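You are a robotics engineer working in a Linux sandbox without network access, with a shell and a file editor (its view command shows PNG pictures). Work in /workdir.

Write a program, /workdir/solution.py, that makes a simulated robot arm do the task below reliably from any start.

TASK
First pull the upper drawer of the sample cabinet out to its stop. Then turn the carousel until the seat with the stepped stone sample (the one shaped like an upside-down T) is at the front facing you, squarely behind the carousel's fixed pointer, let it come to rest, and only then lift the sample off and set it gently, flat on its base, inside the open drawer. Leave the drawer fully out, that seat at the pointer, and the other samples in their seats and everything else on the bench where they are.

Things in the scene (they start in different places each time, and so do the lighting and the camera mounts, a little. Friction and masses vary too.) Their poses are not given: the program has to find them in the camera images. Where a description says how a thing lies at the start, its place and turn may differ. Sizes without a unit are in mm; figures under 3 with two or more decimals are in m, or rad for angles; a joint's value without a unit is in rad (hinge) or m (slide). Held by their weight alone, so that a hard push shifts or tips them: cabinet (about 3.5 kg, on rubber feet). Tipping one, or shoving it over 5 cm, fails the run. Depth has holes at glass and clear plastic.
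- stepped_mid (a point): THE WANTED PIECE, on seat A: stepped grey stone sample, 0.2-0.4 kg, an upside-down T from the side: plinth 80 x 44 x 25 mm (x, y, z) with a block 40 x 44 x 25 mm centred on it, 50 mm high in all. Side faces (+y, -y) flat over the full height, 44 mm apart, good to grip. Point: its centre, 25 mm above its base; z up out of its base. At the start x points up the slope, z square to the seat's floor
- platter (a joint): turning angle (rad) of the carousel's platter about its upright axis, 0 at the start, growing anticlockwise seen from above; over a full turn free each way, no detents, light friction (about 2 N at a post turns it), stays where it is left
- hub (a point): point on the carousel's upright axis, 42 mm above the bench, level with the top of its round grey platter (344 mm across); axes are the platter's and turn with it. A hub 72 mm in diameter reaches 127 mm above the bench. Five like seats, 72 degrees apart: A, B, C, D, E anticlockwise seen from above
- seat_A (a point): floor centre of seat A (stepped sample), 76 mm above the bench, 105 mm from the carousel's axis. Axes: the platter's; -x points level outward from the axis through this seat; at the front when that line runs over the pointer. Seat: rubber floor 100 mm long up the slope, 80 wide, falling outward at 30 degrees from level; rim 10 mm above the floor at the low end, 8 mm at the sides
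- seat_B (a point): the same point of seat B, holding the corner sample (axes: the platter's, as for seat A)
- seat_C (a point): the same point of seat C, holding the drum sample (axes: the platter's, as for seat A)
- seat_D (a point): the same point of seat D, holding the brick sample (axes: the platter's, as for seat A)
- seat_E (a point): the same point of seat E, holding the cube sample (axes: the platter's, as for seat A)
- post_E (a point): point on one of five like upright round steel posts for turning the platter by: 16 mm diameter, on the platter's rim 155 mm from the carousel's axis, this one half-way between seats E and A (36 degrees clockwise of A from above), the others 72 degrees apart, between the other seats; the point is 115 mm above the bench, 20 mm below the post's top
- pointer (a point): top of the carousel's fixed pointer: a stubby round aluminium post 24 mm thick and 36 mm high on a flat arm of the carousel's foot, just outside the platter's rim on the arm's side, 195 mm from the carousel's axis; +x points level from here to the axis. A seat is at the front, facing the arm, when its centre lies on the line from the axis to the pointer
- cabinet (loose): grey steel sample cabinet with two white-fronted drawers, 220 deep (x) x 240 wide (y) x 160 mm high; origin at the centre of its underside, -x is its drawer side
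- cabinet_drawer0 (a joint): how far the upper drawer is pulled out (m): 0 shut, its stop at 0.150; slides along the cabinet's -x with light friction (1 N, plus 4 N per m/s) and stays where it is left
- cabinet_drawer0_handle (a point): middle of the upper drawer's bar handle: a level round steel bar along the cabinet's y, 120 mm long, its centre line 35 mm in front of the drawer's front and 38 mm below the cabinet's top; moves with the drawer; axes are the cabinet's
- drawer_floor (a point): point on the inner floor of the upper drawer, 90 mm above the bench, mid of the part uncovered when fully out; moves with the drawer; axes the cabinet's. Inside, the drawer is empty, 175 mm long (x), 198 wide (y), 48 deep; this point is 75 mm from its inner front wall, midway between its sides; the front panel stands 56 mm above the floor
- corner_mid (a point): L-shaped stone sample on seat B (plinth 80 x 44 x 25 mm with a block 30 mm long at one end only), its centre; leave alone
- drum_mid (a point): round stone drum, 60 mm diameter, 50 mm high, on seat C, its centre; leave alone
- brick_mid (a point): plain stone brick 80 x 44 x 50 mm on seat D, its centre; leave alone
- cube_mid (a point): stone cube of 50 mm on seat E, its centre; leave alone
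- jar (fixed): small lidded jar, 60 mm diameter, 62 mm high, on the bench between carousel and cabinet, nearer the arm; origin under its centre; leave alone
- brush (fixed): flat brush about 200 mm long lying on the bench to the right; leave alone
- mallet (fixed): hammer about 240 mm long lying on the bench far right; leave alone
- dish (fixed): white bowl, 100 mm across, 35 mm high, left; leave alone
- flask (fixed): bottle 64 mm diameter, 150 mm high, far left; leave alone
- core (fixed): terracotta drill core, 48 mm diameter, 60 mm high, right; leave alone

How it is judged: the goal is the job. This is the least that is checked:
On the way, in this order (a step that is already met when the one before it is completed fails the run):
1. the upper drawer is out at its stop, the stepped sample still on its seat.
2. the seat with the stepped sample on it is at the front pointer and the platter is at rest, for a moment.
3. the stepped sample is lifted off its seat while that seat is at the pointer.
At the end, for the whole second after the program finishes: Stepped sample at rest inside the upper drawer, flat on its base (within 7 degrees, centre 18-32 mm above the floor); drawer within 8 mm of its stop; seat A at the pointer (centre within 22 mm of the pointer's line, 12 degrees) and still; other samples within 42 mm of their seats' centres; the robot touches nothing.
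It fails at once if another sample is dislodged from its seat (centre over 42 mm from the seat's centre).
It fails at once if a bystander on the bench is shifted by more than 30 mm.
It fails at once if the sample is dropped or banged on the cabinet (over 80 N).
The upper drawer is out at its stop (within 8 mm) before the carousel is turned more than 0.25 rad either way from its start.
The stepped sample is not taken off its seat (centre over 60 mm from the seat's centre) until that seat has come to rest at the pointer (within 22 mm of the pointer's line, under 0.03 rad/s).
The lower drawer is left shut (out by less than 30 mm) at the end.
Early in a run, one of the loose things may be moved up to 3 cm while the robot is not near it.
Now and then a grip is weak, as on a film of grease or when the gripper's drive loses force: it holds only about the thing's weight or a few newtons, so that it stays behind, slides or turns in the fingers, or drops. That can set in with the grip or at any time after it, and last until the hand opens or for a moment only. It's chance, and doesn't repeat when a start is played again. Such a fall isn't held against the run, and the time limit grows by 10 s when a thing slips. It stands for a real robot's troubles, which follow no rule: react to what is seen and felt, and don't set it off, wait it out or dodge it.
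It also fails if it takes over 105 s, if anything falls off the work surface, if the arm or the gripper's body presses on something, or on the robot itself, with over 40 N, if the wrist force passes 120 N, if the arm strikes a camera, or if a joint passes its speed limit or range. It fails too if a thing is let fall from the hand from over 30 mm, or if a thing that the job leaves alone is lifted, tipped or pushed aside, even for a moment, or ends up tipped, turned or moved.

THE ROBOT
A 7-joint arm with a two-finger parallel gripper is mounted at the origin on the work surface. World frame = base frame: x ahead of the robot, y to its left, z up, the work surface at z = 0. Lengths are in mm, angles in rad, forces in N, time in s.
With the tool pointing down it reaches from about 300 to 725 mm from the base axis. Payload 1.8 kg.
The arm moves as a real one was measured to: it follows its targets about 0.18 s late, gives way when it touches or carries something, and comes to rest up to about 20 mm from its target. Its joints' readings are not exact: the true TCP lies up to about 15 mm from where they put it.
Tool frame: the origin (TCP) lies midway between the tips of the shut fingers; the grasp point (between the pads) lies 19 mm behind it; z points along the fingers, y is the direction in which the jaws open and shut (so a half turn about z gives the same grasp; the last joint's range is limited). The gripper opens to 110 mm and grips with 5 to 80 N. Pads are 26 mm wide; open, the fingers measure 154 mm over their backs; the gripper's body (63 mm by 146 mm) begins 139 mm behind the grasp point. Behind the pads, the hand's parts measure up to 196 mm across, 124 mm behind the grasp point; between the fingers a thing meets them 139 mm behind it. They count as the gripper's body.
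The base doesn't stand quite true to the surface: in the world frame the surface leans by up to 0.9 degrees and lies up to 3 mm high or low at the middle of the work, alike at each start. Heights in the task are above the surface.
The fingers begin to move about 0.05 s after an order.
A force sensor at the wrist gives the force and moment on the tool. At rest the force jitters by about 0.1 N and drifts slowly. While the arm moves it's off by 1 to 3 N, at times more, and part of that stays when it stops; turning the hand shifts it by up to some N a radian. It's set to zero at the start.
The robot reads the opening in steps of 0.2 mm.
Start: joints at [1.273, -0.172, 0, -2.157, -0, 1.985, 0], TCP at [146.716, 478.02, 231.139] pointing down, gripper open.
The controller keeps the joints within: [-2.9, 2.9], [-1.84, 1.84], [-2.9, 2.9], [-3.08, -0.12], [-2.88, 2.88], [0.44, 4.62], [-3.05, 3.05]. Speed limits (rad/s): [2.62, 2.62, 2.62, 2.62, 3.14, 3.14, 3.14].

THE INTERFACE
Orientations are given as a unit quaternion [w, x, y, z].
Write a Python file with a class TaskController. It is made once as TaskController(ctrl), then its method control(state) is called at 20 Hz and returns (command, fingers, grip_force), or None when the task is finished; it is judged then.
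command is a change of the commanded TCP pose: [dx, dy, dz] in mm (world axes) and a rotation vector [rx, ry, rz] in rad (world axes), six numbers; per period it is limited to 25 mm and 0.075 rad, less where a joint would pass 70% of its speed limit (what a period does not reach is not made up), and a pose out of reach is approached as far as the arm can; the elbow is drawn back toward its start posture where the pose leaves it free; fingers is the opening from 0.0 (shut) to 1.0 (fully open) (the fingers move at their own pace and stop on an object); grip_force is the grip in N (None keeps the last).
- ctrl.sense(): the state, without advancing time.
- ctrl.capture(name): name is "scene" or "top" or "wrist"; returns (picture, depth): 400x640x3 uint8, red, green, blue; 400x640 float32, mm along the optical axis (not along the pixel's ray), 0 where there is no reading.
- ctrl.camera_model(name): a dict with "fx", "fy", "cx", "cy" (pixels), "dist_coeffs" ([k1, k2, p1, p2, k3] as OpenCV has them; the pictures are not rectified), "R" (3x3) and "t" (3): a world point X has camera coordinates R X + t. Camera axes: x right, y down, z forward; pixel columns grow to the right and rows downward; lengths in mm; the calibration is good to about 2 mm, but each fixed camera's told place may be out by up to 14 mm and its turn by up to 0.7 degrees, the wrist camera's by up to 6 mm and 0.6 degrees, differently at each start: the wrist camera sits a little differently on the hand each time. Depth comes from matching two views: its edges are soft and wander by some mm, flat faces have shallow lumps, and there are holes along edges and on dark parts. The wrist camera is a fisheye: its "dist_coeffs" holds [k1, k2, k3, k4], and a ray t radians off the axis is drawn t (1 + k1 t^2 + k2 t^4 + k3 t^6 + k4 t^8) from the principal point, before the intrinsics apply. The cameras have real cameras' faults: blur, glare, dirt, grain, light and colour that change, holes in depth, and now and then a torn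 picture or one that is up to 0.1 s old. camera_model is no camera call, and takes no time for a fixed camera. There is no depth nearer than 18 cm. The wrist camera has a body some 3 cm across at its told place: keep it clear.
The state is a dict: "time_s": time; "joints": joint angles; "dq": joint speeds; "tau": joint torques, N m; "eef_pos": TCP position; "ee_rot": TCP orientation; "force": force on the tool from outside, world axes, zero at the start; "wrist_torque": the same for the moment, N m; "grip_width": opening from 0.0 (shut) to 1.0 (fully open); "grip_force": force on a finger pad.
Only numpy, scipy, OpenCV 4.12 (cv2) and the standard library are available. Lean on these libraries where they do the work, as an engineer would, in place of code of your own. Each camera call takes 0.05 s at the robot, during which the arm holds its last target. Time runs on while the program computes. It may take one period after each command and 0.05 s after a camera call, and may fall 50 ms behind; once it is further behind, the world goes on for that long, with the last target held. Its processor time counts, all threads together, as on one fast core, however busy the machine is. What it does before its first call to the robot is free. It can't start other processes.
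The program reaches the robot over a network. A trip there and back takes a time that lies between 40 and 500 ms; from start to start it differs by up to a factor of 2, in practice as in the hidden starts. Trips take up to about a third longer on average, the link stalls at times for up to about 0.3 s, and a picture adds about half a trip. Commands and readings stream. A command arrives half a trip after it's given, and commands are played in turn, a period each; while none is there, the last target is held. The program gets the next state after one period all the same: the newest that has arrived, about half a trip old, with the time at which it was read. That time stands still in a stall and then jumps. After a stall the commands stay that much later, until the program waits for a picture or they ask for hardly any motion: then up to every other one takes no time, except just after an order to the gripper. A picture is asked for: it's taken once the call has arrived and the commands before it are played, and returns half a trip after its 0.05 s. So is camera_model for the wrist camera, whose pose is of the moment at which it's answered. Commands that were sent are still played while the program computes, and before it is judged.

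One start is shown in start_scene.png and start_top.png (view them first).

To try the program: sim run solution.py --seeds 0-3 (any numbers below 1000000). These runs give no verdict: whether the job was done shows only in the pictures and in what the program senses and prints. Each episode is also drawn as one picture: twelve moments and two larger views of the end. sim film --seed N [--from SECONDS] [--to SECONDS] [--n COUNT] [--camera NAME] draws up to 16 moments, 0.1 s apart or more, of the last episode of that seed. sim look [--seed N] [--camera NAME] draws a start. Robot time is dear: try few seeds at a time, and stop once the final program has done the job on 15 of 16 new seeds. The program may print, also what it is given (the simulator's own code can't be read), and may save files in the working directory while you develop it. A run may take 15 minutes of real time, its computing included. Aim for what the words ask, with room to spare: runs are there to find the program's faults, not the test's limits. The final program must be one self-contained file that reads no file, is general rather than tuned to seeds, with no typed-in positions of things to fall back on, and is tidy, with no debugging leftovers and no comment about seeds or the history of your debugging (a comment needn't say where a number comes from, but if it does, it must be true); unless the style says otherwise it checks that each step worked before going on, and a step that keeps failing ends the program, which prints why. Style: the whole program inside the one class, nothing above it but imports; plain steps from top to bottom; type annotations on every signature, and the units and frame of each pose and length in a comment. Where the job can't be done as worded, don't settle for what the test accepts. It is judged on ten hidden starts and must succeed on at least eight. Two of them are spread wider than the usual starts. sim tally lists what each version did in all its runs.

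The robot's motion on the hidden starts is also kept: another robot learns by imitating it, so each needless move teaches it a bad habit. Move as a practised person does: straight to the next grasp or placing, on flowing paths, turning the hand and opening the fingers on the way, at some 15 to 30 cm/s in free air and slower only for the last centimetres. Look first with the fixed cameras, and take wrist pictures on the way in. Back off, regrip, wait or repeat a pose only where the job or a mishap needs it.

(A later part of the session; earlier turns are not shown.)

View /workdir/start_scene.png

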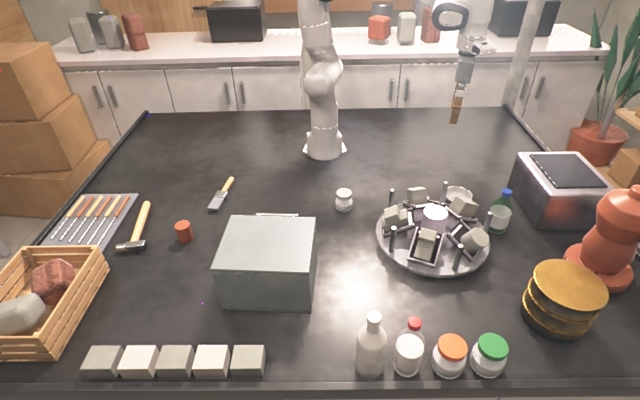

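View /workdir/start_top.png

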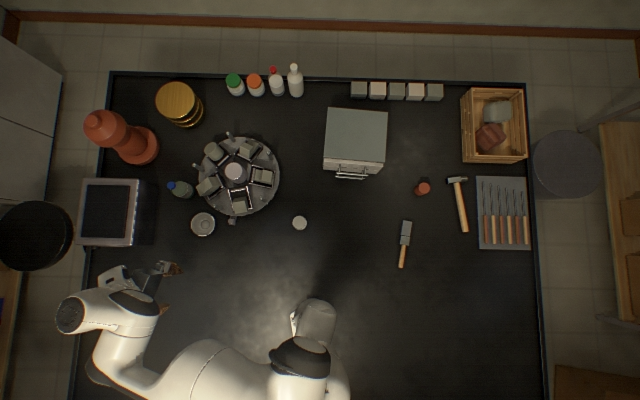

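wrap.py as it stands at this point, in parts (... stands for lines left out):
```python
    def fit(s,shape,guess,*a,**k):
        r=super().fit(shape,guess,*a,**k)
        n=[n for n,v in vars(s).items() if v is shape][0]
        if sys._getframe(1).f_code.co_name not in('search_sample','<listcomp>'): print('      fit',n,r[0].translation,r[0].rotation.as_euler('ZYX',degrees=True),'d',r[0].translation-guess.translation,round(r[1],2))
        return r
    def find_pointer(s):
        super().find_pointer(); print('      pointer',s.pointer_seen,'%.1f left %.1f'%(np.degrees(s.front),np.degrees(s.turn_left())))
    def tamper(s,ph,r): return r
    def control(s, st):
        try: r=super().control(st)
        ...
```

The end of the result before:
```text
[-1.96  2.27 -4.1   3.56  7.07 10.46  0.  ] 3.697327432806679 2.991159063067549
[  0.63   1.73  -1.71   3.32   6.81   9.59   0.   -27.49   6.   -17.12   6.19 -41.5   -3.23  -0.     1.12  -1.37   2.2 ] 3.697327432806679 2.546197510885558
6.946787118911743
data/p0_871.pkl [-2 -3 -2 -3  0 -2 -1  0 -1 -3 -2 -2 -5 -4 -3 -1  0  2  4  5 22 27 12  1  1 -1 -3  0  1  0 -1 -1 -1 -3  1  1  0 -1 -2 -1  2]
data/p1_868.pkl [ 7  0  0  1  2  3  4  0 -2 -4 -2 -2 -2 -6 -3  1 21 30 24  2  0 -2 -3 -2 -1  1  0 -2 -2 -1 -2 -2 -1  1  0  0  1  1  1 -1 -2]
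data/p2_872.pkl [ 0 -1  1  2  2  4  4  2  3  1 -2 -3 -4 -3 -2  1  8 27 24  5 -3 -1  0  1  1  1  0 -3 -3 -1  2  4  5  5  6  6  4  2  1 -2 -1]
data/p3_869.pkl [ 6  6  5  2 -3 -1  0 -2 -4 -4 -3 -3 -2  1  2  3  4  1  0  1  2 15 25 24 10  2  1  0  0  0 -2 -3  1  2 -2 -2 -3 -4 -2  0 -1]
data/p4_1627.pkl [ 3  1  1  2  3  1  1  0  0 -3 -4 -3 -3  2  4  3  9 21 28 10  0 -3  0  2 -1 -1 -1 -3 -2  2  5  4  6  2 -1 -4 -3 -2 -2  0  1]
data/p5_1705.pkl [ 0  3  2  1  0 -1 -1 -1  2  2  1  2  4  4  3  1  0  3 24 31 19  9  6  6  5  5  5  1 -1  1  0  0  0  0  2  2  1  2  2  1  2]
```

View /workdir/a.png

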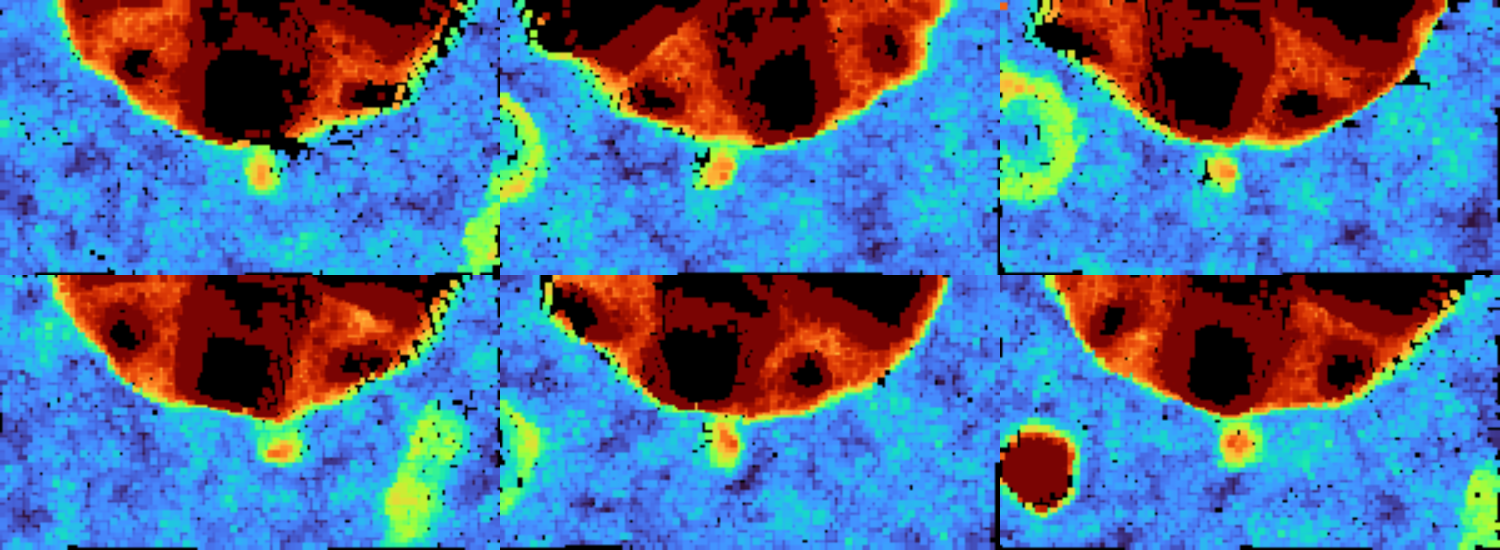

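```bash
cd /workdir; cat > ed.py <<'E'
import re
class Ed:
    def __init__(s): s.t=open('solution.py').read()
    def rep(s,a,b):
        assert s.t.count(a)==1,(s.t.count(a),a); s.t=s.t.replace(a,b)
    def fn(s,name,new):
        m=re.search(r'(    @staticmethod\n)?    def %s\(.*?\n(?=\n    (def |@|# ---)|\Z)'%name,s.t,re.S); assert m,name
        s.t=s.t[:m.start()]+new.lstrip('\n')+s.t[m.end():]
    def save(s): open('solution.py','w').write(s.t)
E
cat > e1.py <<'E'
from ed import Ed
e=Ed()
e.fn('job','''
    def job(self) -> Steps:
        self.survey()
        yield from self.open_drawer()
        yield from self.turn_carousel()
        yield from self.store_sample()
        # A falling sample can knock the drawer in or the platter round.
        if self.out < self.TRAVEL - 6:
            yield from self.open_drawer()
        if self.platter_strayed():
            yield from self.turn_carousel()
        print("Done: the sample stands in the open drawer.")
''')
e.fn('survey','''
    def survey(self) -> None:
        """Sets up the wrist camera, and finds the cabinet, the carousel and its pointer roughly from above."""
        self.calibrate_wrist()
        for _ in range(self.TRIES):
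            self.look_from_top()
            if self.spot_cabinet() and self.spot_carousel() and self.spot_pointer():
                return
        raise RuntimeError("the top camera does not show the cabinet, the carousel and the pointer")
''')
e.fn('open_drawer','''
    def open_drawer(self) -> Steps:
        """Takes the bar from above, one finger behind it, and pulls until the stop is felt."""
        for attempt in range(self.TRIES + 1):
            yield from self.move(self.backed(self.handle_grasp(), 85), leave=60 if attempt else 0,
                                 arrive=0 if attempt else 40, opening=38)
            yield from self.look_at_drawer()
            if self.out > self.TRAVEL - 3:
                return
            at_stop = False
            if (yield from self.reach(self.handle_grasp())):
                unloaded = self.state["force"]
                if (yield from self.grip(10, 25)):
                    at_stop = yield from self.pull_drawer(unloaded)
            yield from self.release(38)
            if at_stop:
                return
        raise RuntimeError("the drawer does not come out to its stop")

    def pull_drawer(self, unloaded: np.ndarray) -> Steps:
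        """Pulls the held bar; tells whether the stop was met. `unloaded`: the free hand's force (N, world)."""
        outward = self.cabinet.rotation.apply([-1, 0, 0])
        shut = self.state["eef_pos"] - self.out * outward  # the TCP if the drawer were shut
        beyond = Pose.from_translation((self.TRAVEL - self.out + 35) * outward) * self.goal
        for pose in self.path(beyond, speed=160, creep=37):
            yield self.command(pose, along=outward)
            if self.width() < 4:
                return False
            before, self.out = self.out, (self.state["eef_pos"] - shut) @ outward
            pull = (unloaded - self.state["force"]) @ outward  # N
            if pull > 14 or (pull > 5 and self.out > self.TRAVEL - 8 and self.out - before < 0.3):
                return self.out > self.TRAVEL - 8
        return False
''')
e.fn('turn_carousel','''
    def turn_carousel(self) -> Steps:
        """Leads a post round the axis until seat A is seen at rest at the pointer; ends above that seat."""
        for _ in range(self.TRIES + 1):
            view = self.backed(self.post_grasp(self.plan_stroke()[0], outside=15), 80)
            yield from self.move(view, leave=80, arrive=25, opening=50)
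            yield from self.look_at_carousel()
            start, turn = self.plan_stroke()
            if (yield from self.reach(self.post_grasp(start))):
                unloaded = self.state["force"]
                if (yield from self.grip(16, 20)):
                    yield from self.lead_post(start, turn, unloaded)
            yield from self.release(50)
            if abs(self.turn_left()) > np.radians(15):
                continue

            left_at = self.turn_left()
            view = self.backed(self.sample_grasp(self.carousel * self.SEATED, axis=1), 85)
            yield from self.move(view, leave=75, arrive=20, opening=72)
            yield from self.look_at_carousel()
            if abs(self.turn_left() - left_at) > np.radians(4):  # not where it was left: it may be coasting
                yield from self.look_at_carousel()
            if abs(self.turn_left()) < np.radians(4):
                return
        raise RuntimeError("seat A does not come to rest at the pointer")
''')
e.fn('store_sample','''
    def store_sample(self) -> Steps:
        """Moves the sample into the drawer, taking it up again from wherever a slip leaves it."""
        sample = yield from self.locate_sample(self.carousel * self.SEATED)
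        for _ in range(self.TRIES + 2):
            grasp, size = self.clearest_grasp(sample)
            self.opening = size + 28
            if (grasp.inv() * self.goal).rotation.magnitude() > 0.25:
                yield from self.move(self.backed(grasp, 110), arrive=50)
                yield from self.look()
                sample = yield from self.locate_sample(sample)
                grasp, size = self.clearest_grasp(sample)
                self.opening = size + 28

            if (yield from self.reach(grasp)) and (yield from self.grip(size, 45)):
                sample = yield from self.carry(sample)
            if self.holding():
                yield from self.release(size + 28)
                yield from self.move(self.backed(self.goal, 90))
            else:
                yield from self.move_over(sample.translation)

            yield from self.look()
            sample = yield from self.locate_sample(sample)
            if self.stored(sample):
                self.measure_drawer()
                return
        raise RuntimeError("the sample does not come to stand flat in the drawer")
''')
e.fn('carry','''
    def carry(self, sample: Pose) -> Steps:
        """Takes the gripped `sample` to the drawer's floor; returns its pose when set down or lost."""
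        held = self.tcp().inv() * sample  # the sample in the tool frame
        above = self.placing(held, 85)
        top = max(above.translation[2] + 20, self.goal.translation[2] + 40)
        via = [np.r_[pose.translation[:2], top] for pose in (self.goal, above)]
        for pose in self.path(above, via):
            yield self.command(pose, trimmed=False)
            if not self.holding():
                return self.tcp() * held

        yield from self.look()
        if not self.holding():
            return self.tcp() * held
        self.measure_drawer()
        held = self.find_in_hand(held)
        yield from self.set_down(held)
        return self.tcp() * held
''')
e.fn('set_down','''
    def set_down(self, held: Pose) -> Steps:
        """Lowers the sample (`held`: tool frame) until the drawer's floor bears it, or it is lost."""
        below = self.placing(held, -16)
        over = np.r_[below.translation[:2], max(self.goal.translation[2] - 30, below.translation[2] + 70)]
        hanging = self.state["force"][2]  # N
        for pose in self.path(below, [over], speed=160, creep=27):
            yield self.command(pose)
            gap = self.state["eef_pos"][2] - below.translation[2] - 16  # mm under the sample
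            if self.state["force"][2] - hanging > (3.5 if gap < 5 else 9) or not self.holding():
                return

    def stored(self, sample: Pose) -> bool:
        """Whether `sample` stands on its base on the drawer's floor."""
        offset = self.cabinet.inv().apply(sample.translation) - self.DRAWER_FLOOR - 25 * self.UP  # cabinet axes
        return bool(np.all(abs(offset) < [65, 85, 7]) and sample.rotation.apply(self.UP)[2] > np.cos(0.09))
''')
e.fn('lean_limit','''
    @staticmethod
    def reachable_lean(point: np.ndarray, yaw: float, wanted: float) -> float:
        """The lean (rad) nearest to `wanted` that neither folds nor stretches the elbow fully, at or over `point`."""
        leans = np.linspace(-0.55, 0.55, 221)
        fingers = np.c_[np.outer(np.sin(leans), [np.cos(yaw), np.sin(yaw)]), -np.cos(leans)]
        cost = abs(leans - wanted)
        # The shoulder is 333 mm up the base axis; the wrist's centre lies 329 mm behind
        # the grasp point and 88 mm off the tool's axis.
        for back, up in ((0, 0), (90, 0), (0, 90)):
            wrist = point + [0, 0, up - 333] - (329 + back) * fingers
            span = np.hypot(np.sum(wrist * fingers, 1), np.linalg.norm(np.cross(wrist, fingers), axis=1) - 88)
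            cost += abs(span - np.clip(span, 265, 685))
        return leans[np.argmin(cost)]
''')
e.fn('handle_grasp','''
    def handle_grasp(self) -> Pose:
        """TCP pose on the drawer's bar, with the jaws along the pull."""
        yaw = self.yaw(self.cabinet)
        lean = self.reachable_lean(self.cabinet.apply(self.HANDLE - [self.TRAVEL, 0, 0]), yaw, 0.26)
        facing = self.tool_at(self.cabinet.apply(self.HANDLE - [self.out, 0, 0]), yaw, lean)
        return facing * self.upright([0, 0, 0], -np.pi / 2)
''')
e.rep('''        lean = min(0.26, self.lean_limit(np.hypot(*self.carousel.translation[:2]) - self.POINTER_RADIUS))
        return self.tool_at(point, yaw, lean)''','''        bearing = np.arctan2(self.carousel.translation[1], self.carousel.translation[0])
        nearest = self.turned_to(bearing).apply([-self.POST_RADIUS, 0, 118])
        return self.tool_at(point, yaw, self.reachable_lean(nearest, bearing, 0.26))''')
e.fn('sample_grasp','''
    def sample_grasp(self, sample: Pose, axis: int) -> Pose:
        """TCP pose with the jaws along the sample's x (`axis` 0) or y (1), from as near its top as the arm can."""
        point = sample.apply([0, 0, 4 if axis else -3])
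        across, top = sample.rotation.as_matrix().T[[axis, 2]]
        ahead = np.cross(across, self.UP)
        ahead *= np.sign(ahead @ point) / np.linalg.norm(ahead)
        yaw = np.arctan2(ahead[1], ahead[0])
        return self.tool_at(point, yaw, self.reachable_lean(point, yaw, np.arctan2(-top @ ahead, top[2])))

    def clearest_grasp(self, sample: Pose) -> tuple[Pose, float]:
        """TCP pose and gripped size (mm): the side faces, or the plinth's ends if those are turned up or hemmed in."""
        others = self.cloud[(self.tcp().inv().apply(self.cloud)[:, 2] > 15)
                            & (self.distance(self.sample_shape, sample.inv().apply(self.cloud)) > 5)]
        options = []
        for axis, size in ((1, 44.0), (0, 80.0)):
            grasp = self.sample_grasp(sample, axis)
            x, y, z = grasp.inv().apply(others).T  # tool frame
            in_fingers = (z < -5) & (abs(x) < 16) & (abs(y) < size / 2 + 16 - 0.25 * z)
            in_body = (z < -110) & (abs(x) < 35) & (abs(y) < 100)
            slant = abs(sample.rotation.as_matrix()[2, axis])
            options.append((np.sum(in_fingers | in_body) + 2000 * max(slant - 0.2, 0) + size, grasp, size))
        return options[np.argmin([option[0] for option in options])][1:]

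    def placing(self, held: Pose, gap: float) -> Pose:
        """TCP pose with the sample (`held`: tool frame) as level as the arm can, `gap` mm over the drawer's floor."""
        floor, yaw = self.cabinet.apply(self.DRAWER_FLOOR), self.yaw(self.cabinet)
        top = held.rotation.apply(self.UP)
        pose = self.tool_at(floor, yaw, self.reachable_lean(floor + 30 * self.UP, yaw, np.arctan2(top[0], -top[2])))
        corners = (pose * held).apply(self.sample_corners)
        underside = np.r_[(pose * held).translation[:2], corners[:, 2].min()]
        return Pose.from_translation(floor + gap * self.UP - underside) * pose
''')
e.rep('''    def command(self, goal: Pose, along: np.ndarray | None = None) -> Command:
        """One period towards `goal`. A guided hand is trimmed only `along` its free world direction."""
        if self''','''    def command(self, goal: Pose, along: np.ndarray | None = None, trimmed: bool = True) -> Command:
        """One period towards the TCP pose `goal`. A guided hand is trimmed only `along` its free world direction."""
        if not trimmed:
            self.trim = 0.9 * self.trim
        elif self''')
e.fn('relax','''
    def anchor(self) -> None:
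        """Takes the place where the hand stands as its goal, and what it falls short of its target as the trim."""
        self.goal = Pose.from_components(self.state["eef_pos"], self.goal.rotation)
        self.trail = [self.goal.translation] * len(self.trail)
        self.trim = self.sent.translation - self.goal.translation
''')
e.rep('''                self.opening = opening
            yield self.command(pose)
''','''                self.opening = opening
            yield self.command(pose, trimmed=False)

    def move_over(self, place: np.ndarray) -> Steps:
        """Rises clear of everything, opening the hand, to where the wrist camera looks down on `place` (mm)."""
        yaw = self.yaw(self.goal)
        point = self.upright([*place[:2], self.bench], yaw).apply([-40, 0, 230])
        view = self.tool_at(point, yaw, self.reachable_lean(point, yaw, 0.25))
        yield from self.move(view, leave=max(self.bench + 180 - self.goal.translation[2], 0), opening=self.FULL_OPENING)
''')
e.fn('reach','''
    def reach(self, grasp: Pose) -> Steps:
        """Lines up with the TCP pose `grasp` and slides the open fingers in; tells whether the way was clear."""
        aside, ahead = np.split((grasp.inv() * self.goal).translation, [2])  # mm, tool frame at the grasp
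        lined_up = self.backed(grasp, max(-ahead[0] - max(25 - np.linalg.norm(aside) / 2, 0), 55))
        unloaded = self.state["force"]
        for pose in self.path(grasp, [lined_up.translation], speed=150):
            yield self.command(pose)
            if np.linalg.norm(self.state["force"] - unloaded) > 15:
                return False
        yield from self.settle()
        return np.linalg.norm(self.state["eef_pos"] - grasp.translation) < 10
''')
e.fn('settle','''
    def settle(self, along: np.ndarray | None = None) -> Steps:
        """Lets the hand come within a few mm of its goal (or only `along` a world direction), unless it is blocked."""
        force = self.state["force"]
        for _ in range(3 * self.lag):
            error = self.goal.translation - self.state["eef_pos"]
            there = np.linalg.norm(error) < 4.5 if along is None else abs(error @ along) < 2.5
            if there or np.linalg.norm(self.state["force"] - force) > 15:
                return
            yield self.command(self.goal, along)
''')
e.fn('grip','''
    def grip(self, size: float, force: float) -> Steps:
        """Shuts the fingers with `force` N, afresh if the pads feel slack; tells whether they hold `size` mm."""
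        for attempt in range(2):
            if attempt:
                yield from self.release(size + 20)
            self.opening, self.squeeze = 0.0, force
            for _ in range(self.lag + 14):
                before = self.width()
                yield self.hold()
                if self.width() < size + 6 and before - self.width() < 0.5 and self.state["grip_force"] > force / 2:
                    return self.width() > size - 6
        return abs(self.width() - size) < 6
''')
e.rep('''        """Opens the fingers to `opening` mm and waits until they are seen to part."""
''','''        """Stops pressing on what is held, opens the fingers to `opening` mm and sees them part."""
        self.anchor()
        self.trim = np.zeros(3)
''')
e.fn('look','''
    def look(self) -> Steps:
        """Takes a wrist cloud as soon as the hand has slowed enough for its pose to be known."""
        for _ in range(5):
            yield self.hold()
        depth = self.ctrl.capture("wrist")[1]
        self.state = self.ctrl.sense()
        self.anchor()
        self.level(self.wrist_points(depth))

    def look_from_top(self) -> None:
        """Takes the top camera's cloud of the work area, with the bench made level."""
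        model = self.ctrl.camera_model("top")
        depth = self.ctrl.capture("top")[1]
        points = self.camera_pose(model).apply((self.pixel_rays(model) * depth[..., None])[depth > 0])
        self.cloud = points[(points[:, 0] > 200) & (points[:, 0] < 1000) & (abs(points[:, 1]) < 650)]
        plane = self.bench_plane(self.cloud)
        self.cloud[:, 2] -= self.cloud[:, :2] @ plane[:2] + plane[2] - self.bench
''')
e.fn('look_at_drawer','''
    def look_at_drawer(self) -> Steps:
        """Refines the cabinet's pose, and how far the drawer is out, from the wrist."""
        for _ in range(self.TRIES):
            yield from self.look()
            if self.measure_drawer(search=72):
                return
        raise RuntimeError("the wrist camera does not find the drawer")

    def measure_drawer(self, search: float = 18.0) -> bool:
        """Fits the drawer within `search` mm of where it should be, and the cabinet's front edge behind it."""
        out = min(self.out, self.TRAVEL)
        shape = self.shut_cabinet_shape if out < 5 else self.drawer_shape
        drawer, share = self.fit(shape, self.cabinet * Pose.from_translation([-out, 0, 0]), self.cloud, search)
        if share < 0.6:
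            return False
        x, y, z = drawer.inv().apply(self.cloud).T  # cabinet frame, moved out with the drawer
        top = x[(abs(x) < 200) & (abs(y) < 110) & (abs(z - 160) < 4)]
        if out >= 5 and len(top) > 200:
            out = np.percentile(top, 0.5) + 110
        self.out, self.cabinet = out, drawer * Pose.from_translation([out, 0, 0])
        return True

    def platter_strayed(self) -> bool:
        """Whether the top camera shows seat A well off the pointer."""
        self.look_from_top()
        if not self.spot_carousel():
            return False
        return abs(self.turn_left()) > np.radians(7)
''')
e.rep('self.carousel, search=30)[0]','self.carousel, self.cloud, search=42)[0]')
e.rep('self.best_turn(self.cloud, self.SEAT_PITCH)','self.best_turn(self.SEAT_PITCH)')
e.rep('self.fit(self.carousel_shape, self.carousel)','self.fit(self.carousel_shape, self.carousel, self.cloud)')
e.rep('def spot_cabinet(self, points: np.ndarray)','def spot_cabinet(self)')
e.rep('self.plan_view(points[abs(points[:, 2] - self.bench - 160) < 14])','self.plan_view(self.cloud[abs(self.cloud[:, 2] - self.bench - 160) < 14])')
e.rep('''        self.cabinet = self.upright([*centre, self.bench], np.radians((degrees + 45) % 90 - 45))
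''','''        outline = self.upright([*centre, self.bench], np.radians((degrees + 45) % 90 - 45))
        self.cabinet = outline * Pose.from_translation([7.5, 0, 0])  # the outline takes in the 15 mm front panel
''')
e.rep('def spot_carousel(self, points: np.ndarray)','def spot_carousel(self)')
e.rep("        height = points[:, 2] - self.bench\n","        points, height = self.cloud, self.cloud[:, 2] - self.bench\n")
e.rep('''        self.cloud = points
        for _ in range(2):
            self.carousel = self.fit(self.carousel_shape, self.best_turn(points, np.radians(6)))[0]
        # World yaw from the pointer to the axis; until the pointer is seen, all that is known is its side.
        self.front = np.arctan2(centre[1], centre[0])
        self.pointer_seen = False
        return True
''','''        for _ in range(2):
            self.carousel = self.fit(self.carousel_shape, self.best_turn(np.radians(6)), points)[0]
        return True

    def spot_pointer(self) -> bool:
        """Looks for a lone bump just off the platter's rim, on the arm's side, among the top camera's points."""
        points = self.cloud - [*self.carousel.translation[:2], self.bench]
        points = points[abs(np.hypot(*points[:, :2].T) - 215) < 30]
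        tree = spatial.KDTree(points[:, :2])
        yaws = np.arctan2(self.carousel.translation[1], self.carousel.translation[0]) + np.linspace(-1.1, 1.1, 221)

        def heights(radius: float, aside: float) -> np.ndarray:
            nearest = tree.query(-radius * np.c_[np.cos(yaws + aside), np.sin(yaws + aside)], k=16)[1]
            return np.minimum(points[nearest, 2], 40).mean(1)

        around = np.max([heights(200, -0.16), heights(200, 0.16), heights(230, 0)], axis=0)
        bump = heights(self.POINTER_RADIUS + 2, 0) - around
        self.front = yaws[np.argmax(ndimage.uniform_filter1d(bump, 7))]
        return bump.max() > 6
''')
e.rep('def best_turn(self, points: np.ndarray, step','def best_turn(self, step')
e.rep('''self.carousel.inv().apply(points)
        points = self.thinned(points[(np''','''self.carousel.inv().apply(self.cloud)
        points = self.thinned(self.cloud[(np''')
e.rep('''            if 7 < radius < 16 and abs(np.hypot(*centre) - self.POINTER_RADIUS) < 6 and np.cos(yaw - self.front) > 0:
                self.front, self.pointer_seen = yaw, True
''','''            if 8 < radius < 16 and abs(np.hypot(*centre) - self.POINTER_RADIUS) < 5 and np.cos(yaw - self.front) > 0.5:
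                self.front = yaw
''')
e.fn('platter_strayed','''
    def platter_strayed(self) -> bool:
        """Whether the top camera shows seat A well off the pointer."""
        self.look_from_top()
        self.carousel = self.fit(self.carousel_shape, self.carousel, self.cloud, search=42)[0]
        self.carousel = self.fit(self.carousel_shape, self.best_turn(np.radians(6), self.SEAT_PITCH / 2), self.cloud)[0]
        return abs(self.turn_left()) > np.radians(7)
''')
e.rep('def best_turn(self, step: float)','def best_turn(self, step: float, most: float = np.pi)')
e.rep('turned by the multiple of `step` (rad) that','turned by the multiple of `step`, up to `most` (rad), that')
e.rep('''        poses = [self.turned_to(self.yaw(self.carousel) + turn) for turn in np.arange(0, 6.28, step)]
''','''        count = int(most / step)
        poses = [self.turned_to(self.yaw(self.carousel) + step * index) for index in range(-count, count + 1)]
''')
e.fn('find_sample','''
    def locate_sample(self, guess: Pose) -> Steps:
        """Returns the free sample's pose: near `guess`, or else wherever the wrist camera finds it."""
        for attempt in range(self.TRIES):
            if attempt:
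                yield from self.move_over(guess.translation - 70 * (attempt - 1) * self.goal.rotation.apply([1, 0, 0]))
                yield from self.look()
            seen = self.cloud[self.tcp().inv().apply(self.cloud)[:, 2] > 15]  # all but the fingers
            sample = self.fit(self.sample_shape, guess, seen[guess.inv().apply(seen)[:, 2] > -12], free=True)[0]
            if self.likeliest([sample])[1] > 0.85:
                return sample

            # Try the sample every way up on each heap that is neither the carousel nor the cabinet.
            for shape, pose in ((self.emptied_carousel_shape, self.carousel), (self.open_cabinet_shape, self.cabinet)):
                seen = seen[self.distance(shape, self.fit(shape, pose, seen)[0].inv().apply(seen)) > 6]
            near = np.hypot(*(seen - guess.translation)[:, :2].T) < 260
            options = [sample]
            for heap in self.clusters(seen[near & (seen[:, 2] > self.bench + 18)], 150)[:4]:
                centre, _, degrees = cv2.minAreaRect(np.float32(heap[:, :2]))
                middle = self.upright([*centre, np.percentile(heap[:, 2], 90) - 25], np.radians(degrees))
                options += [self.fit(self.sample_shape, middle * Pose.from_rotation(turn), self.thinned(heap, 300),
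                                     free=True)[0] for turn in self.sample_turns]
                sample, score = self.likeliest(options)
                if score > 0.85:
                    break
            sample, score = self.likeliest(options)
            if score > 0.6:
                return sample
        raise RuntimeError("the stepped sample is nowhere to be seen")

    def find_in_hand(self, held: Pose) -> Pose:
        """The gripped sample's pose in the tool frame, given `held`, the one it was taken with."""
        x, y, z = self.tcp().inv().apply(self.cloud).T
        between = self.cloud[(abs(x) < 65) & (abs(y) < self.width() / 2 - 2) & (z < 45)]
        options = []
        for turn in (0, -0.5, 0.5, -1, 1):  # rad that it may have swung about the jaws' axis
            for slid in (0, 18):  # mm towards the tips
                moved = Pose.from_components(held.translation + [0, 0, slid],
                                             Rotation.from_euler("y", turn) * held.rotation)
                options.append(self.fit(self.sample_shape, self.tcp() * moved, between, free=True)[0])
                sample, score = self.likeliest(options)
                if score > 0.85:
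                    return self.tcp().inv() * sample
        return self.tcp().inv() * sample if score > 0.5 else held

    def likeliest(self, samples: list[Pose]) -> tuple[Pose, float]:
        """The sample pose that best matches the wrist cloud, and its score of at most 1.

        Sight lines into the sample count for it if they end on its surface, against it if they pass through.
        """
        camera = (self.tcp() * self.mount).translation
        ranges = np.linalg.norm(self.cloud - camera, axis=1)
        sights = spatial.KDTree((self.cloud - camera) / ranges[:, None], balanced_tree=False)
        scores = []
        for sample in samples:
            inner = sample.apply(self.sample_lining) - camera
            reach = np.linalg.norm(inner, axis=1)
            miss, index = sights.query(inner / reach[:, None])
            on = abs(self.distance(self.sample_shape, sample.inv().apply(self.cloud[index]))) < 3
            votes = (on - 2.0 * (ranges[index] > reach + 3))[miss < 0.005]
            scores.append(votes.sum() / max(len(votes), 0.5 * len(inner)))
        return samples[np.argmax(scores)], max(scores)
''')
e.rep('''    def fit(self, shape: Shape, guess: Pose, search: float = 0.0, free: bool = False) -> tuple[Pose, float]:
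        """Fits `shape` to the cloud within''','''    def fit(self, shape: Shape, guess: Pose, cloud: np.ndarray, search: float = 0.0,
            free: bool = False) -> tuple[Pose, float]:
        """Fits `shape` to `cloud` within''')
e.rep('''        points = guess.inv().apply(self.cloud[self.cloud[:, 2] > self.bench + 12])  # mm, guess's frame
''','''        raised = cloud[cloud[:, 2] > self.bench + 12]
        points = (raised - guess.translation) @ guess.rotation.as_matrix()  # mm, frame of the guess
''')
e.rep('''        near = self.distance(shape, points - shift) < 10
        if free:
            near &= points[:, 2] > -12
        points = self.thinned(points[near], 1500)
        if len(points) < 150:''','''        points = self.thinned(points[self.distance(shape, points - shift) < 10], 1500)
        if len(points) < 100:''')
e.rep('ndimage, optimize','ndimage, optimize, spatial')
e.rep('''        self.sample_shape = stepped(at), at[0, 0, 0]
''','''        self.sample_shape = stepped(at), at[0, 0, 0]
        self.sample_lining = self.thinned(at[abs(stepped(at) + 4) < 1.5], 500)  # points just under its surface
        self.sample_corners = np.array([[side * x, y, z] for x, z in ((40, -25), (40, 0), (20, 25))
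                                        for side in (-1, 1) for y in (-22, 22)], float)
        # Its twelve distinct quarter-turn attitudes.
        self.sample_turns = [Rotation.from_euler("zxy", [spin, *tip], degrees=True) for spin in (0, 90)
                             for tip in ((0, 0), (90, 0), (180, 0), (270, 0), (0, 90), (0, 270))]
''')
e.rep("        self.body_shape = body, at[0, 0, 0]\n","")
e.rep("np.min([box(at, [0, 0, 80], [220, 240, 160]), drawer(at + [0, 0, 70])], axis=0)","np.minimum(box(at, [0, 0, 80], [220, 240, 160]), drawer(at + [0, 0, 70]))  # with the lower drawer")
e.rep('''        self.steps = self.job()
''','''        self.cloud = np.empty((0, 3))  # mm, points of the latest depth picture
        self.cabinet = self.carousel = Pose.identity()  # as last seen; set by the survey
        self.front = 0.0  # rad, world yaw of the line from the pointer to the axis; set by the survey
        self.out = 0.0  # mm that the drawer is out
        self.steps = self.job()
''')
e.rep('''    def turned_to(''','''    def holding(self) -> bool:
        """Whether the fingers are ordered shut and something as thick as the sample keeps them apart."""
        return self.opening == 0 and self.width() > 30

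    def turned_to(''')
e.rep('''            yield from self.open_drawer()
        if self.platter''','''            yield from self.open_drawer()
            yield from self.move_over(self.goal.translation)
        if self.platter''')
e.save()
w=open('wrap.py').read()
w=w.replace("not in('search_sample','<listcomp>')","not in('<listcomp>',) and len(a[0])!=300").replace("s.pointer_seen,","")
w=w.replace("    def tamper(","""    def likeliest(s,o):
        r=super().likeliest(o); print('      likeliest',len(o),r[0].translation,r[0].rotation.as_euler('ZYX',degrees=True),round(r[1],2)); return r
    def measure_drawer(s,*a,**k):
        o=s.out;r=super().measure_drawer(*a,**k); print('      out %.1f -> %.1f'%(o,s.out),r); return r
    def spot_pointer(s):
        r=super().spot_pointer(); print('      top pointer %.1f'%np.degrees(s.front),r); return r
    def platter_strayed(s):
        r=super().platter_strayed(); print('      end left %.1f'%np.degrees(s.turn_left()),r); return r
    def tamper(""")
open('wrap.py','w').write(w)
E
python3 e1.py && cat solution.py wrap.py > dev.py && sim run dev.py --seeds 1-3 | tee last.txt
```

```text
seed 1: ran (37.34 s, 0.42 s of it while the program computed)
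  peaks (forces smoothed over 0.04 s; joint_speed as a share of its limit): {'wrist_N': 9.54, 'joint_speed': 0.53}
  printed:
          fit carousel_shape [ 528.4 -243.4    8.2] [65.7  0.   0. ] d [-1.6  0.6  0.5] 0.6
          fit carousel_shape [ 527.7 -244.     8.1] [65.3  0.   0. ] d [-0.7 -0.6 -0.1] 0.58
          top pointer 7.3 True
    0.0 move err [-0.4  0.2 -0. ] F [0. 0. 0.] w 110.0 g 0
    3.0 look_at_drawer/look err [-8.5  0.3 21.6] F [-0.1 -0.1  0.2] w 38.1 g 0
          fit shut_cabinet_shape [696.6 257.2  10.6] [-1.3  0.   0. ] d [ 43.1 -28.7   2.9] 1.0
          out 0.0 -> 0.0 True
    3.3 reach err [-1.4  0.4  1.9] F [ 0.4  0.5 -0.9] w 38.1 g 0
    5.0 reach/settle err [-5.7 -1.5 17.6] F [-0.5 -0.5  0.4] w 38.1 g 0
    5.1 grip err [-2.5 -0.2  3.1] F [ 0.4 -0.1 -0.2] w 38.1 g 0
    5.6 pull_drawer err [ 0.   2.4 -1.4] F [-2.1  1.4  0.6] w 8.0 g 25
    7.4 release err [0. 0. 0.] F [ 5.4 -2.2 -1. ] w 8.0 g 25
    7.7 move err [-0.5  0.  -0.5] F [ 0.  -0.2  1.2] w 16.9 g 0
    11.0 look_at_carousel/look err [-5.3  7.5 15.4] F [-0.4 -1.9  0.9] w 50.0 g 0
          fit carousel_shape [ 532.  -270.3    6.5] [64.9  0.   0. ] d [  4.3 -26.3  -1.6] 0.96
          fit carousel_shape [ 531.9 -270.1    6.5] [64.9  0.   0. ] d [-0.1  0.2 -0. ] 0.96
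          pointer 7.3 left -57.7
    11.2 reach err [-0.8  0.5  1.7] F [-0.2  0.4 -0.3] w 50.0 g 0
    12.7 reach/settle err [-1.9 -4.3 16.5] F [-0.2 -0.6  0.3] w 50.0 g 0
    13.8 grip err [ 2.5 -2.7 -3.3] F [-0.1 -0.  -0.1] w 50.0 g 0
    14.2 lead_post err [ 3.2  0.4 -2.2] F [-1.4 -0.3 -0.7] w 13.9 g 20
    15.7 lead_post/settle err [ 3.6 -5.6 -0.7] F [ 2.1 -2.2 -4.2] w 13.7 g 20
    15.8 release err [0. 0. 0.] F [ 2.6 -1.7 -4.9] w 13.7 g 20
    16.1 move err [ 4.8  8.6 -0.3] F [-0.8  0.1  0. ] w 22.6 g 0
    17.5 look_at_carousel/look err [-15.6   6.2  13.1] F [-1.  -0.9  0.3] w 71.9 g 0
          fit carousel_shape [ 534.6 -267.4    6.8] [6.1 0.  0. ] d [2.8 2.7 0.4] 0.96
          fit carousel_shape [ 534.6 -267.4    6.8] [6.1 0.  0. ] d [-0.1  0.  -0.1] 0.96
          pointer 8.0 left 1.9
          fit sample_shape [ 413.1 -280.5  101.5] [  6.2 -30.2  -0. ] d [-0.4 -0.1 -0.4] 1.0
          likeliest 1 [ 413.1 -280.5  101.5] [  6.2 -30.2  -0. ] 1.0
    17.8 reach err [-3.   0.3  3. ] F [-0.7 -0.2 -0.6] w 71.9 g 0
    19.3 reach/settle err [-8.4  5.5 17.1] F [ 0.3 -0.2 -1. ] w 71.9 g 0
    20.3 grip err [ 0.9 -6.6  0.3] F [-0.6 -0.  -0.3] w 71.9 g 0
    20.8 carry err [ 3.9 -2.9  1.2] F [-1.7  0.7  0.7] w 42.1 g 45
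    23.9 carry/look err [-9.9 -5.3  7.6] F [-0.4  1.1 -2. ] w 42.1 g 45
          fit drawer_shape [550.6 255.6   9.6] [-1.3  0.   0. ] d [ 4.  -4.9 -1. ] 1.0
          out 150.8 -> 151.6 True
          fit sample_shape [506.4 259.9 198.9] [-0.2  2.3  0.2] d [ 0.8 -0.7 -0.4] 1.0
          likeliest 1 [506.4 259.9 198.9] [-0.2  2.3  0.2] 0.99
    24.2 carry/set_down err [-2.   2.1  3.3] F [-0.4  0.4 -3.6] w 42.1 g 45
    26.4 release err [0. 0. 0.] F [-1.2 -0.8  1.5] w 42.1 g 45
    26.6 move err [ 2.1  0.3 -0.6] F [-0.1 -0.3  0.7] w 53.5 g 0
    27.7 look err [  4.6  -1.4 -22.4] F [-0.3 -0.3  1.8] w 71.9 g 0
          fit sample_shape [519.1 252.5 124.5] [-0.1 -0.1 -0.2] d [ 1.  -2.2  0.5] 1.0
          likeliest 1 [519.1 252.5 124.5] [-0.1 -0.1 -0.2] 0.98
          fit drawer_shape [557.1 255.4  10.1] [-1.  0.  0.] d [ 4.9 -0.1  0.5] 0.96
          out 151.6 -> 143.2 True
    27.9 move err [ 0.5  0.5 -0.2] F [-0.6 -0.1  0.4] w 71.9 g 0
    30.5 look_at_drawer/look err [-5.3  6.3 18.8] F [-0.1 -0.4  0.5] w 38.1 g 0
          fit drawer_shape [548.2 265.9   9.9] [-0.8  0.   0. ] d [-8.9 10.4 -0.1] 0.97
          out 143.2 -> 145.4 True
    30.7 reach err [ 0.3 -0.7  2.6] F [-0.2  0.1 -0.2] w 38.1 g 0
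    32.2 reach/settle err [-7.3  0.4 16.6] F [ 0.2 -0.2 -0.6] w 38.1 g 0
    32.4 grip err [-3.7  0.6  0.8] F [-0.3  0.3  0.3] w 38.1 g 0
    32.8 pull_drawer err [-1.1  0.7 -2.6] F [-0.4  0.2  1. ] w 8.0 g 25
    34.0 release err [0. 0. 0.] F [ 4.8 -0.6 -0.1] w 8.0 g 25
    34.3 move err [-0.9  0.1 -0.6] F [-0.3 -0.3  1.1] w 16.9 g 0
          fit carousel_shape [ 526.9 -243.    10.6] [5.8 0.  0. ] d [-7.7 24.4  3.8] 0.61
          fit carousel_shape [ 526.8 -241.9   10.9] [5.4 0.  0. ] d [-0.1  1.1  0.3] 0.64
          end left 2.7 False
    Done: the sample stands in the open drawer.
    35.5  err [ -2.6   5.6 -12.8] F [ 1.3 -1.3  1.1] w 110.0 g 0
    lag 7 q4min -2.83 file -241
seed 2: ran (36.17 s, 0.66 s of it while the program computed)
  peaks (forces smoothed over 0.04 s; joint_speed as a share of its limit): {'wrist_N': 13.02, 'joint_speed': 0.6}
  printed:
          fit carousel_shape [577.3 318.1   5.2] [56.3  0.   0. ] d [-0.7 -1.9  0.2] 0.61
          fit carousel_shape [577.8 318.1   4.4] [56.5  0.   0. ] d [ 0.5  0.1 -0.7] 0.61
          top pointer -7.3 True
    0.0 move err [-0.3  0.5  0. ] F [0. 0. 0.] w 110.0 g 0
    4.3 look_at_drawer/look err [-9.4  5.8 11.2] F [ 0.5  0.2 -0.5] w 38.1 g 0
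          fit shut_cabinet_shape [ 712.  -208.3    7.4] [-7.6  0.   0. ] d [17.8  0.9  2.4] 1.0
          out 0.0 -> 0.0 True
    4.5 reach err [-0.3  0.8 -0.8] F [ 0.2  0.1 -0.3] w 38.1 g 0
    6.0 reach/settle err [-6.7  0.4  6. ] F [-0.6  0.5  0.3] w 38.1 g 0
    6.9 grip err [ 0.8 -5.9 -2.9] F [-6.9 -1.4  3.6] w 37.8 g 4
    7.3 pull_drawer err [ 1.8 -1.3 -2.9] F [-1.2 -2.5 -2.3] w 8.0 g 25
    8.9 release err [0. 0. 0.] F [  8.8  -2.3 -12.5] w 8.0 g 25
    9.2 move err [-0.6  0.8 -0.5] F [-0.1 -0.   0.1] w 19.4 g 0
    11.7 look_at_carousel/look err [-9.2 -7.7 14.3] F [-0.3  1.   0.8] w 50.0 g 0
          fit carousel_shape [572.7 311.8   7.9] [56.9  0.   0. ] d [-5.1 -6.3  3.5] 0.96
          fit carousel_shape [572.8 312.    8. ] [56.9  0.   0. ] d [0.2 0.2 0.1] 0.96
          pointer -6.7 left -63.6
    12.0 reach err [-0.7 -0.6  1.8] F [-0.1  0.1  0.1] w 50.0 g 0
    13.3 reach/settle err [-2.3 -1.3  8.7] F [ 0.3 -0.1 -1.1] w 50.0 g 0
    13.4 grip err [-1.9  0.5  0.8] F [ 0.1  0.1 -0.8] w 50.0 g 0
    13.8 lead_post err [-2.1  2.  -3.5] F [ 0.2 -0.4 -1.7] w 13.4 g 20
    15.4 lead_post/settle err [ -9.1 -10.6  -2.5] F [ 0.2 -1.6  0.8] w 13.7 g 20
    15.6 release err [0. 0. 0.] F [-0.4 -1.4  1.8] w 13.7 g 20
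    15.8 move err [ 6.2  6.1 -0.6] F [-0.7  0.   0.7] w 27.9 g 0
    17.3 look_at_carousel/look err [-2.5 15.  10.7] F [-0.3  0.2  0.6] w 71.9 g 0
          fit carousel_shape [572.2 317.4   8.6] [-8.6  0.   0. ] d [-0.7  5.5  0.6] 0.97
          fit carousel_shape [572.2 317.4   8.6] [-8.6  0.   0. ] d [ 0.  -0.1 -0. ] 0.96
          pointer -6.8 left 1.8
          fit sample_shape [451.4 334.1 103.4] [ -8.3 -30.1   0.3] d [-0.4 -1.5 -0.4] 1.0
          likeliest 1 [451.4 334.1 103.4] [ -8.3 -30.1   0.3] 1.0
    17.5 reach err [0.2 1.1 4.6] F [ 0.2  0.2 -0.5] w 71.9 g 0
    19.0 reach/settle err [-15.   -8.5  19.5] F [ 0.2  0.1 -0.9] w 71.9 g 0
    19.5 grip err [-2.1 -1.4 -2.8] F [-0.1  0.  -0.2] w 71.9 g 0
    20.0 carry err [ 3.5  1.8 -1. ] F [-1.5 -0.7  0.6] w 42.1 g 45
    23.1 carry/look err [-10.8  15.1   9.2] F [-0.1 -0.8 -3.4] w 42.1 g 45
          fit drawer_shape [ 563.8 -193.1    7.4] [-8.2  0.   0. ] d [ 0.5 -4.6  0. ] 1.0
          out 150.6 -> 151.7 True
          fit sample_shape [ 521.6 -182.   196. ] [-9.3  0.2  1.1] d [-0.3  0.2 -0.4] 1.0
          likeliest 1 [ 521.6 -182.   196. ] [-9.3  0.2  1.1] 1.0
    23.3 carry/set_down err [-0.9 -3.9  9. ] F [ 0.2 -0.9 -3.2] w 42.1 g 45
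    25.6 release err [0. 0. 0.] F [-2.5 -0.8  2.3] w 41.8 g 45
    25.9 move err [ 1.8 -0.3 -0.8] F [-0.  -0.2  0.6] w 60.7 g 0
    26.9 look err [  3.2   4.5 -17.7] F [-0.2 -0.3  0.6] w 71.9 g 0
          fit sample_shape [ 533.1 -188.3  121.3] [-10.   -0.    0.6] d [ 0.4 -1.2 -0.5] 1.0
          likeliest 1 [ 533.1 -188.3  121.3] [-10.   -0.    0.6] 1.0
          fit drawer_shape [ 570.9 -194.3    6.8] [-8.  0.  0.] d [ 5.4 -1.  -0.6] 0.97
          out 151.7 -> 143.6 True
    27.1 move err [ 0.7 -0.3 -0. ] F [-0.1 -0.3  0.1] w 71.9 g 0
    29.6 look_at_drawer/look err [-5.  -0.4 13.6] F [ 0.3 -1.5 -0. ] w 38.1 g 0
          fit drawer_shape [ 565.4 -187.2    5.9] [-7.6  0.   0. ] d [-5.5  7.  -0.9] 0.98
          out 143.6 -> 145.3 True
    29.9 reach err [-0.8  0.   0.5] F [-0.5 -0.4 -0.6] w 38.1 g 0
    31.3 reach/settle err [-4.3  1.4 11.5] F [ 0.5 -0.4 -1.1] w 38.1 g 0
    31.4 grip err [-3.1  0.4  2.9] F [ 0.2 -0.4 -0. ] w 38.1 g 0
    31.8 pull_drawer err [-0.9 -0.6 -2.4] F [ 0.4 -0.1 -1.3] w 8.0 g 25
    32.8 release err [0. 0. 0.] F [ 5.5  0.9 -1.3] w 8.0 g 25
    33.1 move err [-1.1  0.1 -0.6] F [-0.3  0.1  0.1] w 16.9 g 0
          fit carousel_shape [577.7 315.9   5.2] [-8.9  0.   0. ] d [ 5.5 -1.5 -3.4] 0.61
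          fit carousel_shape [578.6 316.8   5.4] [-9.7  0.   0. ] d [0.9 0.9 0.2] 0.62
          end left 2.9 False
    Done: the sample stands in the open drawer.
    34.4  err [-13.2  15.7  -5. ] F [-0.8 -0.4  1.3] w 109.8 g 0
    lag 6 q4min -2.82 file 316
seed 3: ran (34.38 s, 0.61 s of it while the program computed)
  peaks (forces smoothed over 0.04 s; joint_speed as a share of its limit): {'wrist_N': 13.13, 'joint_speed': 0.52}
  printed:
          fit carousel_shape [ 505.9 -298.1    7.5] [65.5  0.   0. ] d [-0.1  1.9 -0.2] 0.57
          fit carousel_shape [ 506.1 -298.     7.9] [65.7  0.   0. ] d [0.2 0.2 0.4] 0.57
          top pointer 1.6 True
    0.0 move err [-0.4  0.3 -0. ] F [0. 0. 0.] w 110.0 g 0
    3.2 look_at_drawer/look err [-8.3  1.2 19.4] F [-0.1 -0.9 -0.1] w 38.1 g 0
          fit shut_cabinet_shape [695.1 179.5  11.2] [-5.8  0.   0. ] d [37.8 -2.2  3.6] 1.0
          out 0.0 -> 0.0 True
    3.5 reach err [-2.3  1.6  0.5] F [-0.4  0.1 -0.9] w 38.1 g 0
    5.1 reach/settle err [-3.5  0.4  8.5] F [-0.  -0.6 -0.6] w 38.1 g 0
    5.1 grip err [-1.8  0.6  3.8] F [ 0.1  0.  -0.5] w 38.1 g 0
    5.5 pull_drawer err [ 0.4  2.5 -5.4] F [-2.8  1.8  1.2] w 8.0 g 25
    7.5 release err [0. 0. 0.] F [ 8.2 -1.7 -4.8] w 8.0 g 25
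    7.8 move err [-0.8  0.2 -0.6] F [-0.8 -0.8  0.2] w 19.4 g 0
    11.1 look_at_carousel/look err [-4.9 13.9 19.7] F [-0.4 -0.6 -0.2] w 50.0 g 0
          fit carousel_shape [ 500.  -300.9    7. ] [65.4  0.   0. ] d [-6.1 -3.  -0.9] 0.96
          fit carousel_shape [ 499.7 -300.8    7. ] [65.3  0.   0. ] d [-0.3  0.2  0. ] 0.96
          pointer 1.8 left -63.5
    11.3 reach err [-0.5 -0.7  4.3] F [ 0.1 -0.1 -0.3] w 50.0 g 0
    12.8 reach/settle err [-0.6 -3.7 11.1] F [ 0.2 -0.1 -0.8] w 50.0 g 0
    12.9 grip err [-0.4 -3.6  1.7] F [ 0.6 -0.1 -1. ] w 50.0 g 0
    13.3 lead_post err [-1.9 -4.  -7. ] F [-1.3  1.   1.3] w 13.9 g 20
    14.9 lead_post/settle err [-4.1 -4.3 -5.4] F [-2.5 -1.4  1.7] w 13.7 g 20
    15.0 release err [0. 0. 0.] F [-1.  -1.   1.6] w 13.7 g 20
    15.3 move err [ 7.4 10.9 -0.5] F [-0.   0.2  0.1] w 25.1 g 0
    16.7 look_at_carousel/look err [-15.5  10.3  13.5] F [-0.9 -1.5  0.7] w 71.9 g 0
          fit carousel_shape [ 502.5 -297.5    6.8] [-0.1  0.   0. ] d [ 2.8  3.3 -0.2] 0.95
          fit carousel_shape [ 502.6 -297.3    6.8] [-0.2  0.   0. ] d [ 0.1  0.2 -0. ] 0.96
          pointer 1.9 left 2.1
          fit sample_shape [ 380.8 -295.6  101.9] [ -2.2 -30.1   0.8] d [-0.   1.4 -0. ] 1.0
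          likeliest 1 [ 380.8 -295.6  101.9] [ -2.2 -30.1   0.8] 1.0
    17.0 reach err [-2.4  0.2  3.7] F [ 0.  -0.4 -0.4] w 71.9 g 0
    18.4 reach/settle err [-6.4  7.5 14.8] F [-0.2  0.6  0.1] w 71.9 g 0
    19.3 move_over/move err [  0.9 -10.   -2.3] F [ 0.  -0.3  0. ] w 71.9 g 0
    20.6 look err [  1.6   4.  -13.2] F [ 0.1 -0.   0.3] w 110.0 g 0
          fit sample_shape [ 378.8 -299.8  102.1] [  1.8 -30.3  -0.8] d [-1.9 -4.2  0.1] 1.0
          likeliest 1 [ 378.8 -299.8  102.1] [  1.8 -30.3  -0.8] 1.0
    20.9 move err [ 1.6  0.7 -0.4] F [0.4 0.2 0.4] w 110.0 g 0
    22.3 look err [-12.8  -4.9   8.3] F [-1.5  0.2 -0.6] w 71.9 g 0
          fit sample_shape [ 379.2 -298.2  101.2] [ -2.  -30.1   1.3] d [ 0.3  1.5 -0.8] 1.0
          likeliest 1 [ 379.2 -298.2  101.2] [ -2.  -30.1   1.3] 1.0
    22.6 reach err [-1.5 -0.3 -0.4] F [ 0.1  0.  -0.5] w 71.9 g 0
    24.1 reach/settle err [-9.4 10.3 10.4] F [ 0.2  0.7 -0.5] w 71.9 g 0
    25.0 grip err [ 2.7 -9.6 -0.9] F [-0.1  0.3 -0.1] w 71.9 g 0
    25.4 carry err [ 5.5 -4.8 -0.4] F [ 1.5  0.7 -1.6] w 41.8 g 45
    28.4 carry/look err [-7.3 -0.5  6.5] F [ 1.1  1.3 -2.1] w 41.8 g 45
          fit drawer_shape [547.5 191.   10.5] [-5.7  0.   0. ] d [ 1.6 -3.6 -0.7] 1.0
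          out 150.8 -> 152.3 True
          fit sample_shape [507.5 196.3 202.8] [-4.5  1.8  1. ] d [ 3.2 -2.  -0.1] 1.0
          likeliest 1 [507.5 196.3 202.8] [-4.5  1.8  1. ] 0.98
    28.7 carry/set_down err [-1.2  0.2  0.6] F [ 0.1  0.1 -3.2] w 41.8 g 45
    30.7 release err [0. 0. 0.] F [-1.7  0.7  1.6] w 41.8 g 45
    31.0 move err [ 1.4  0.2 -1. ] F [ 0.4 -0.2  0.3] w 60.7 g 0
    32.0 look err [  4.2  -2.1 -18.8] F [-0.2 -0.3  0.6] w 71.9 g 0
          fit sample_shape [514.9 190.9 125. ] [-4.  -0.3 -0.3] d [-0.2 -3.5 -0.3] 1.0
          likeliest 1 [514.9 190.9 125. ] [-4.  -0.3 -0.3] 1.0
          fit drawer_shape [554.1 189.5  10.3] [-5.6  0.   0. ] d [ 4.3 -1.3 -0.2] 0.96
          out 152.3 -> 144.6 True
          fit carousel_shape [ 504.7 -297.8    9.2] [0.5 0.  0. ] d [ 2.1 -0.5  2.4] 0.62
          fit carousel_shape [ 504.6 -298.4    9.6] [0.4 0.  0. ] d [-0.1 -0.6  0.4] 0.63
          end left 1.5 False
    Done: the sample stands in the open drawer.
    32.3  err [0.3 0.4 0. ] F [0.3 0.  0.1] w 71.9 g 0
    lag 6 q4min -2.88 file -298
seed 1 drawn, picture: /workdir/pics/film_14_1.png
seed 2 drawn, picture: /workdir/pics/film_14_2.png
seed 3 drawn, picture: /workdir/pics/film_14_3.png
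3 run
```

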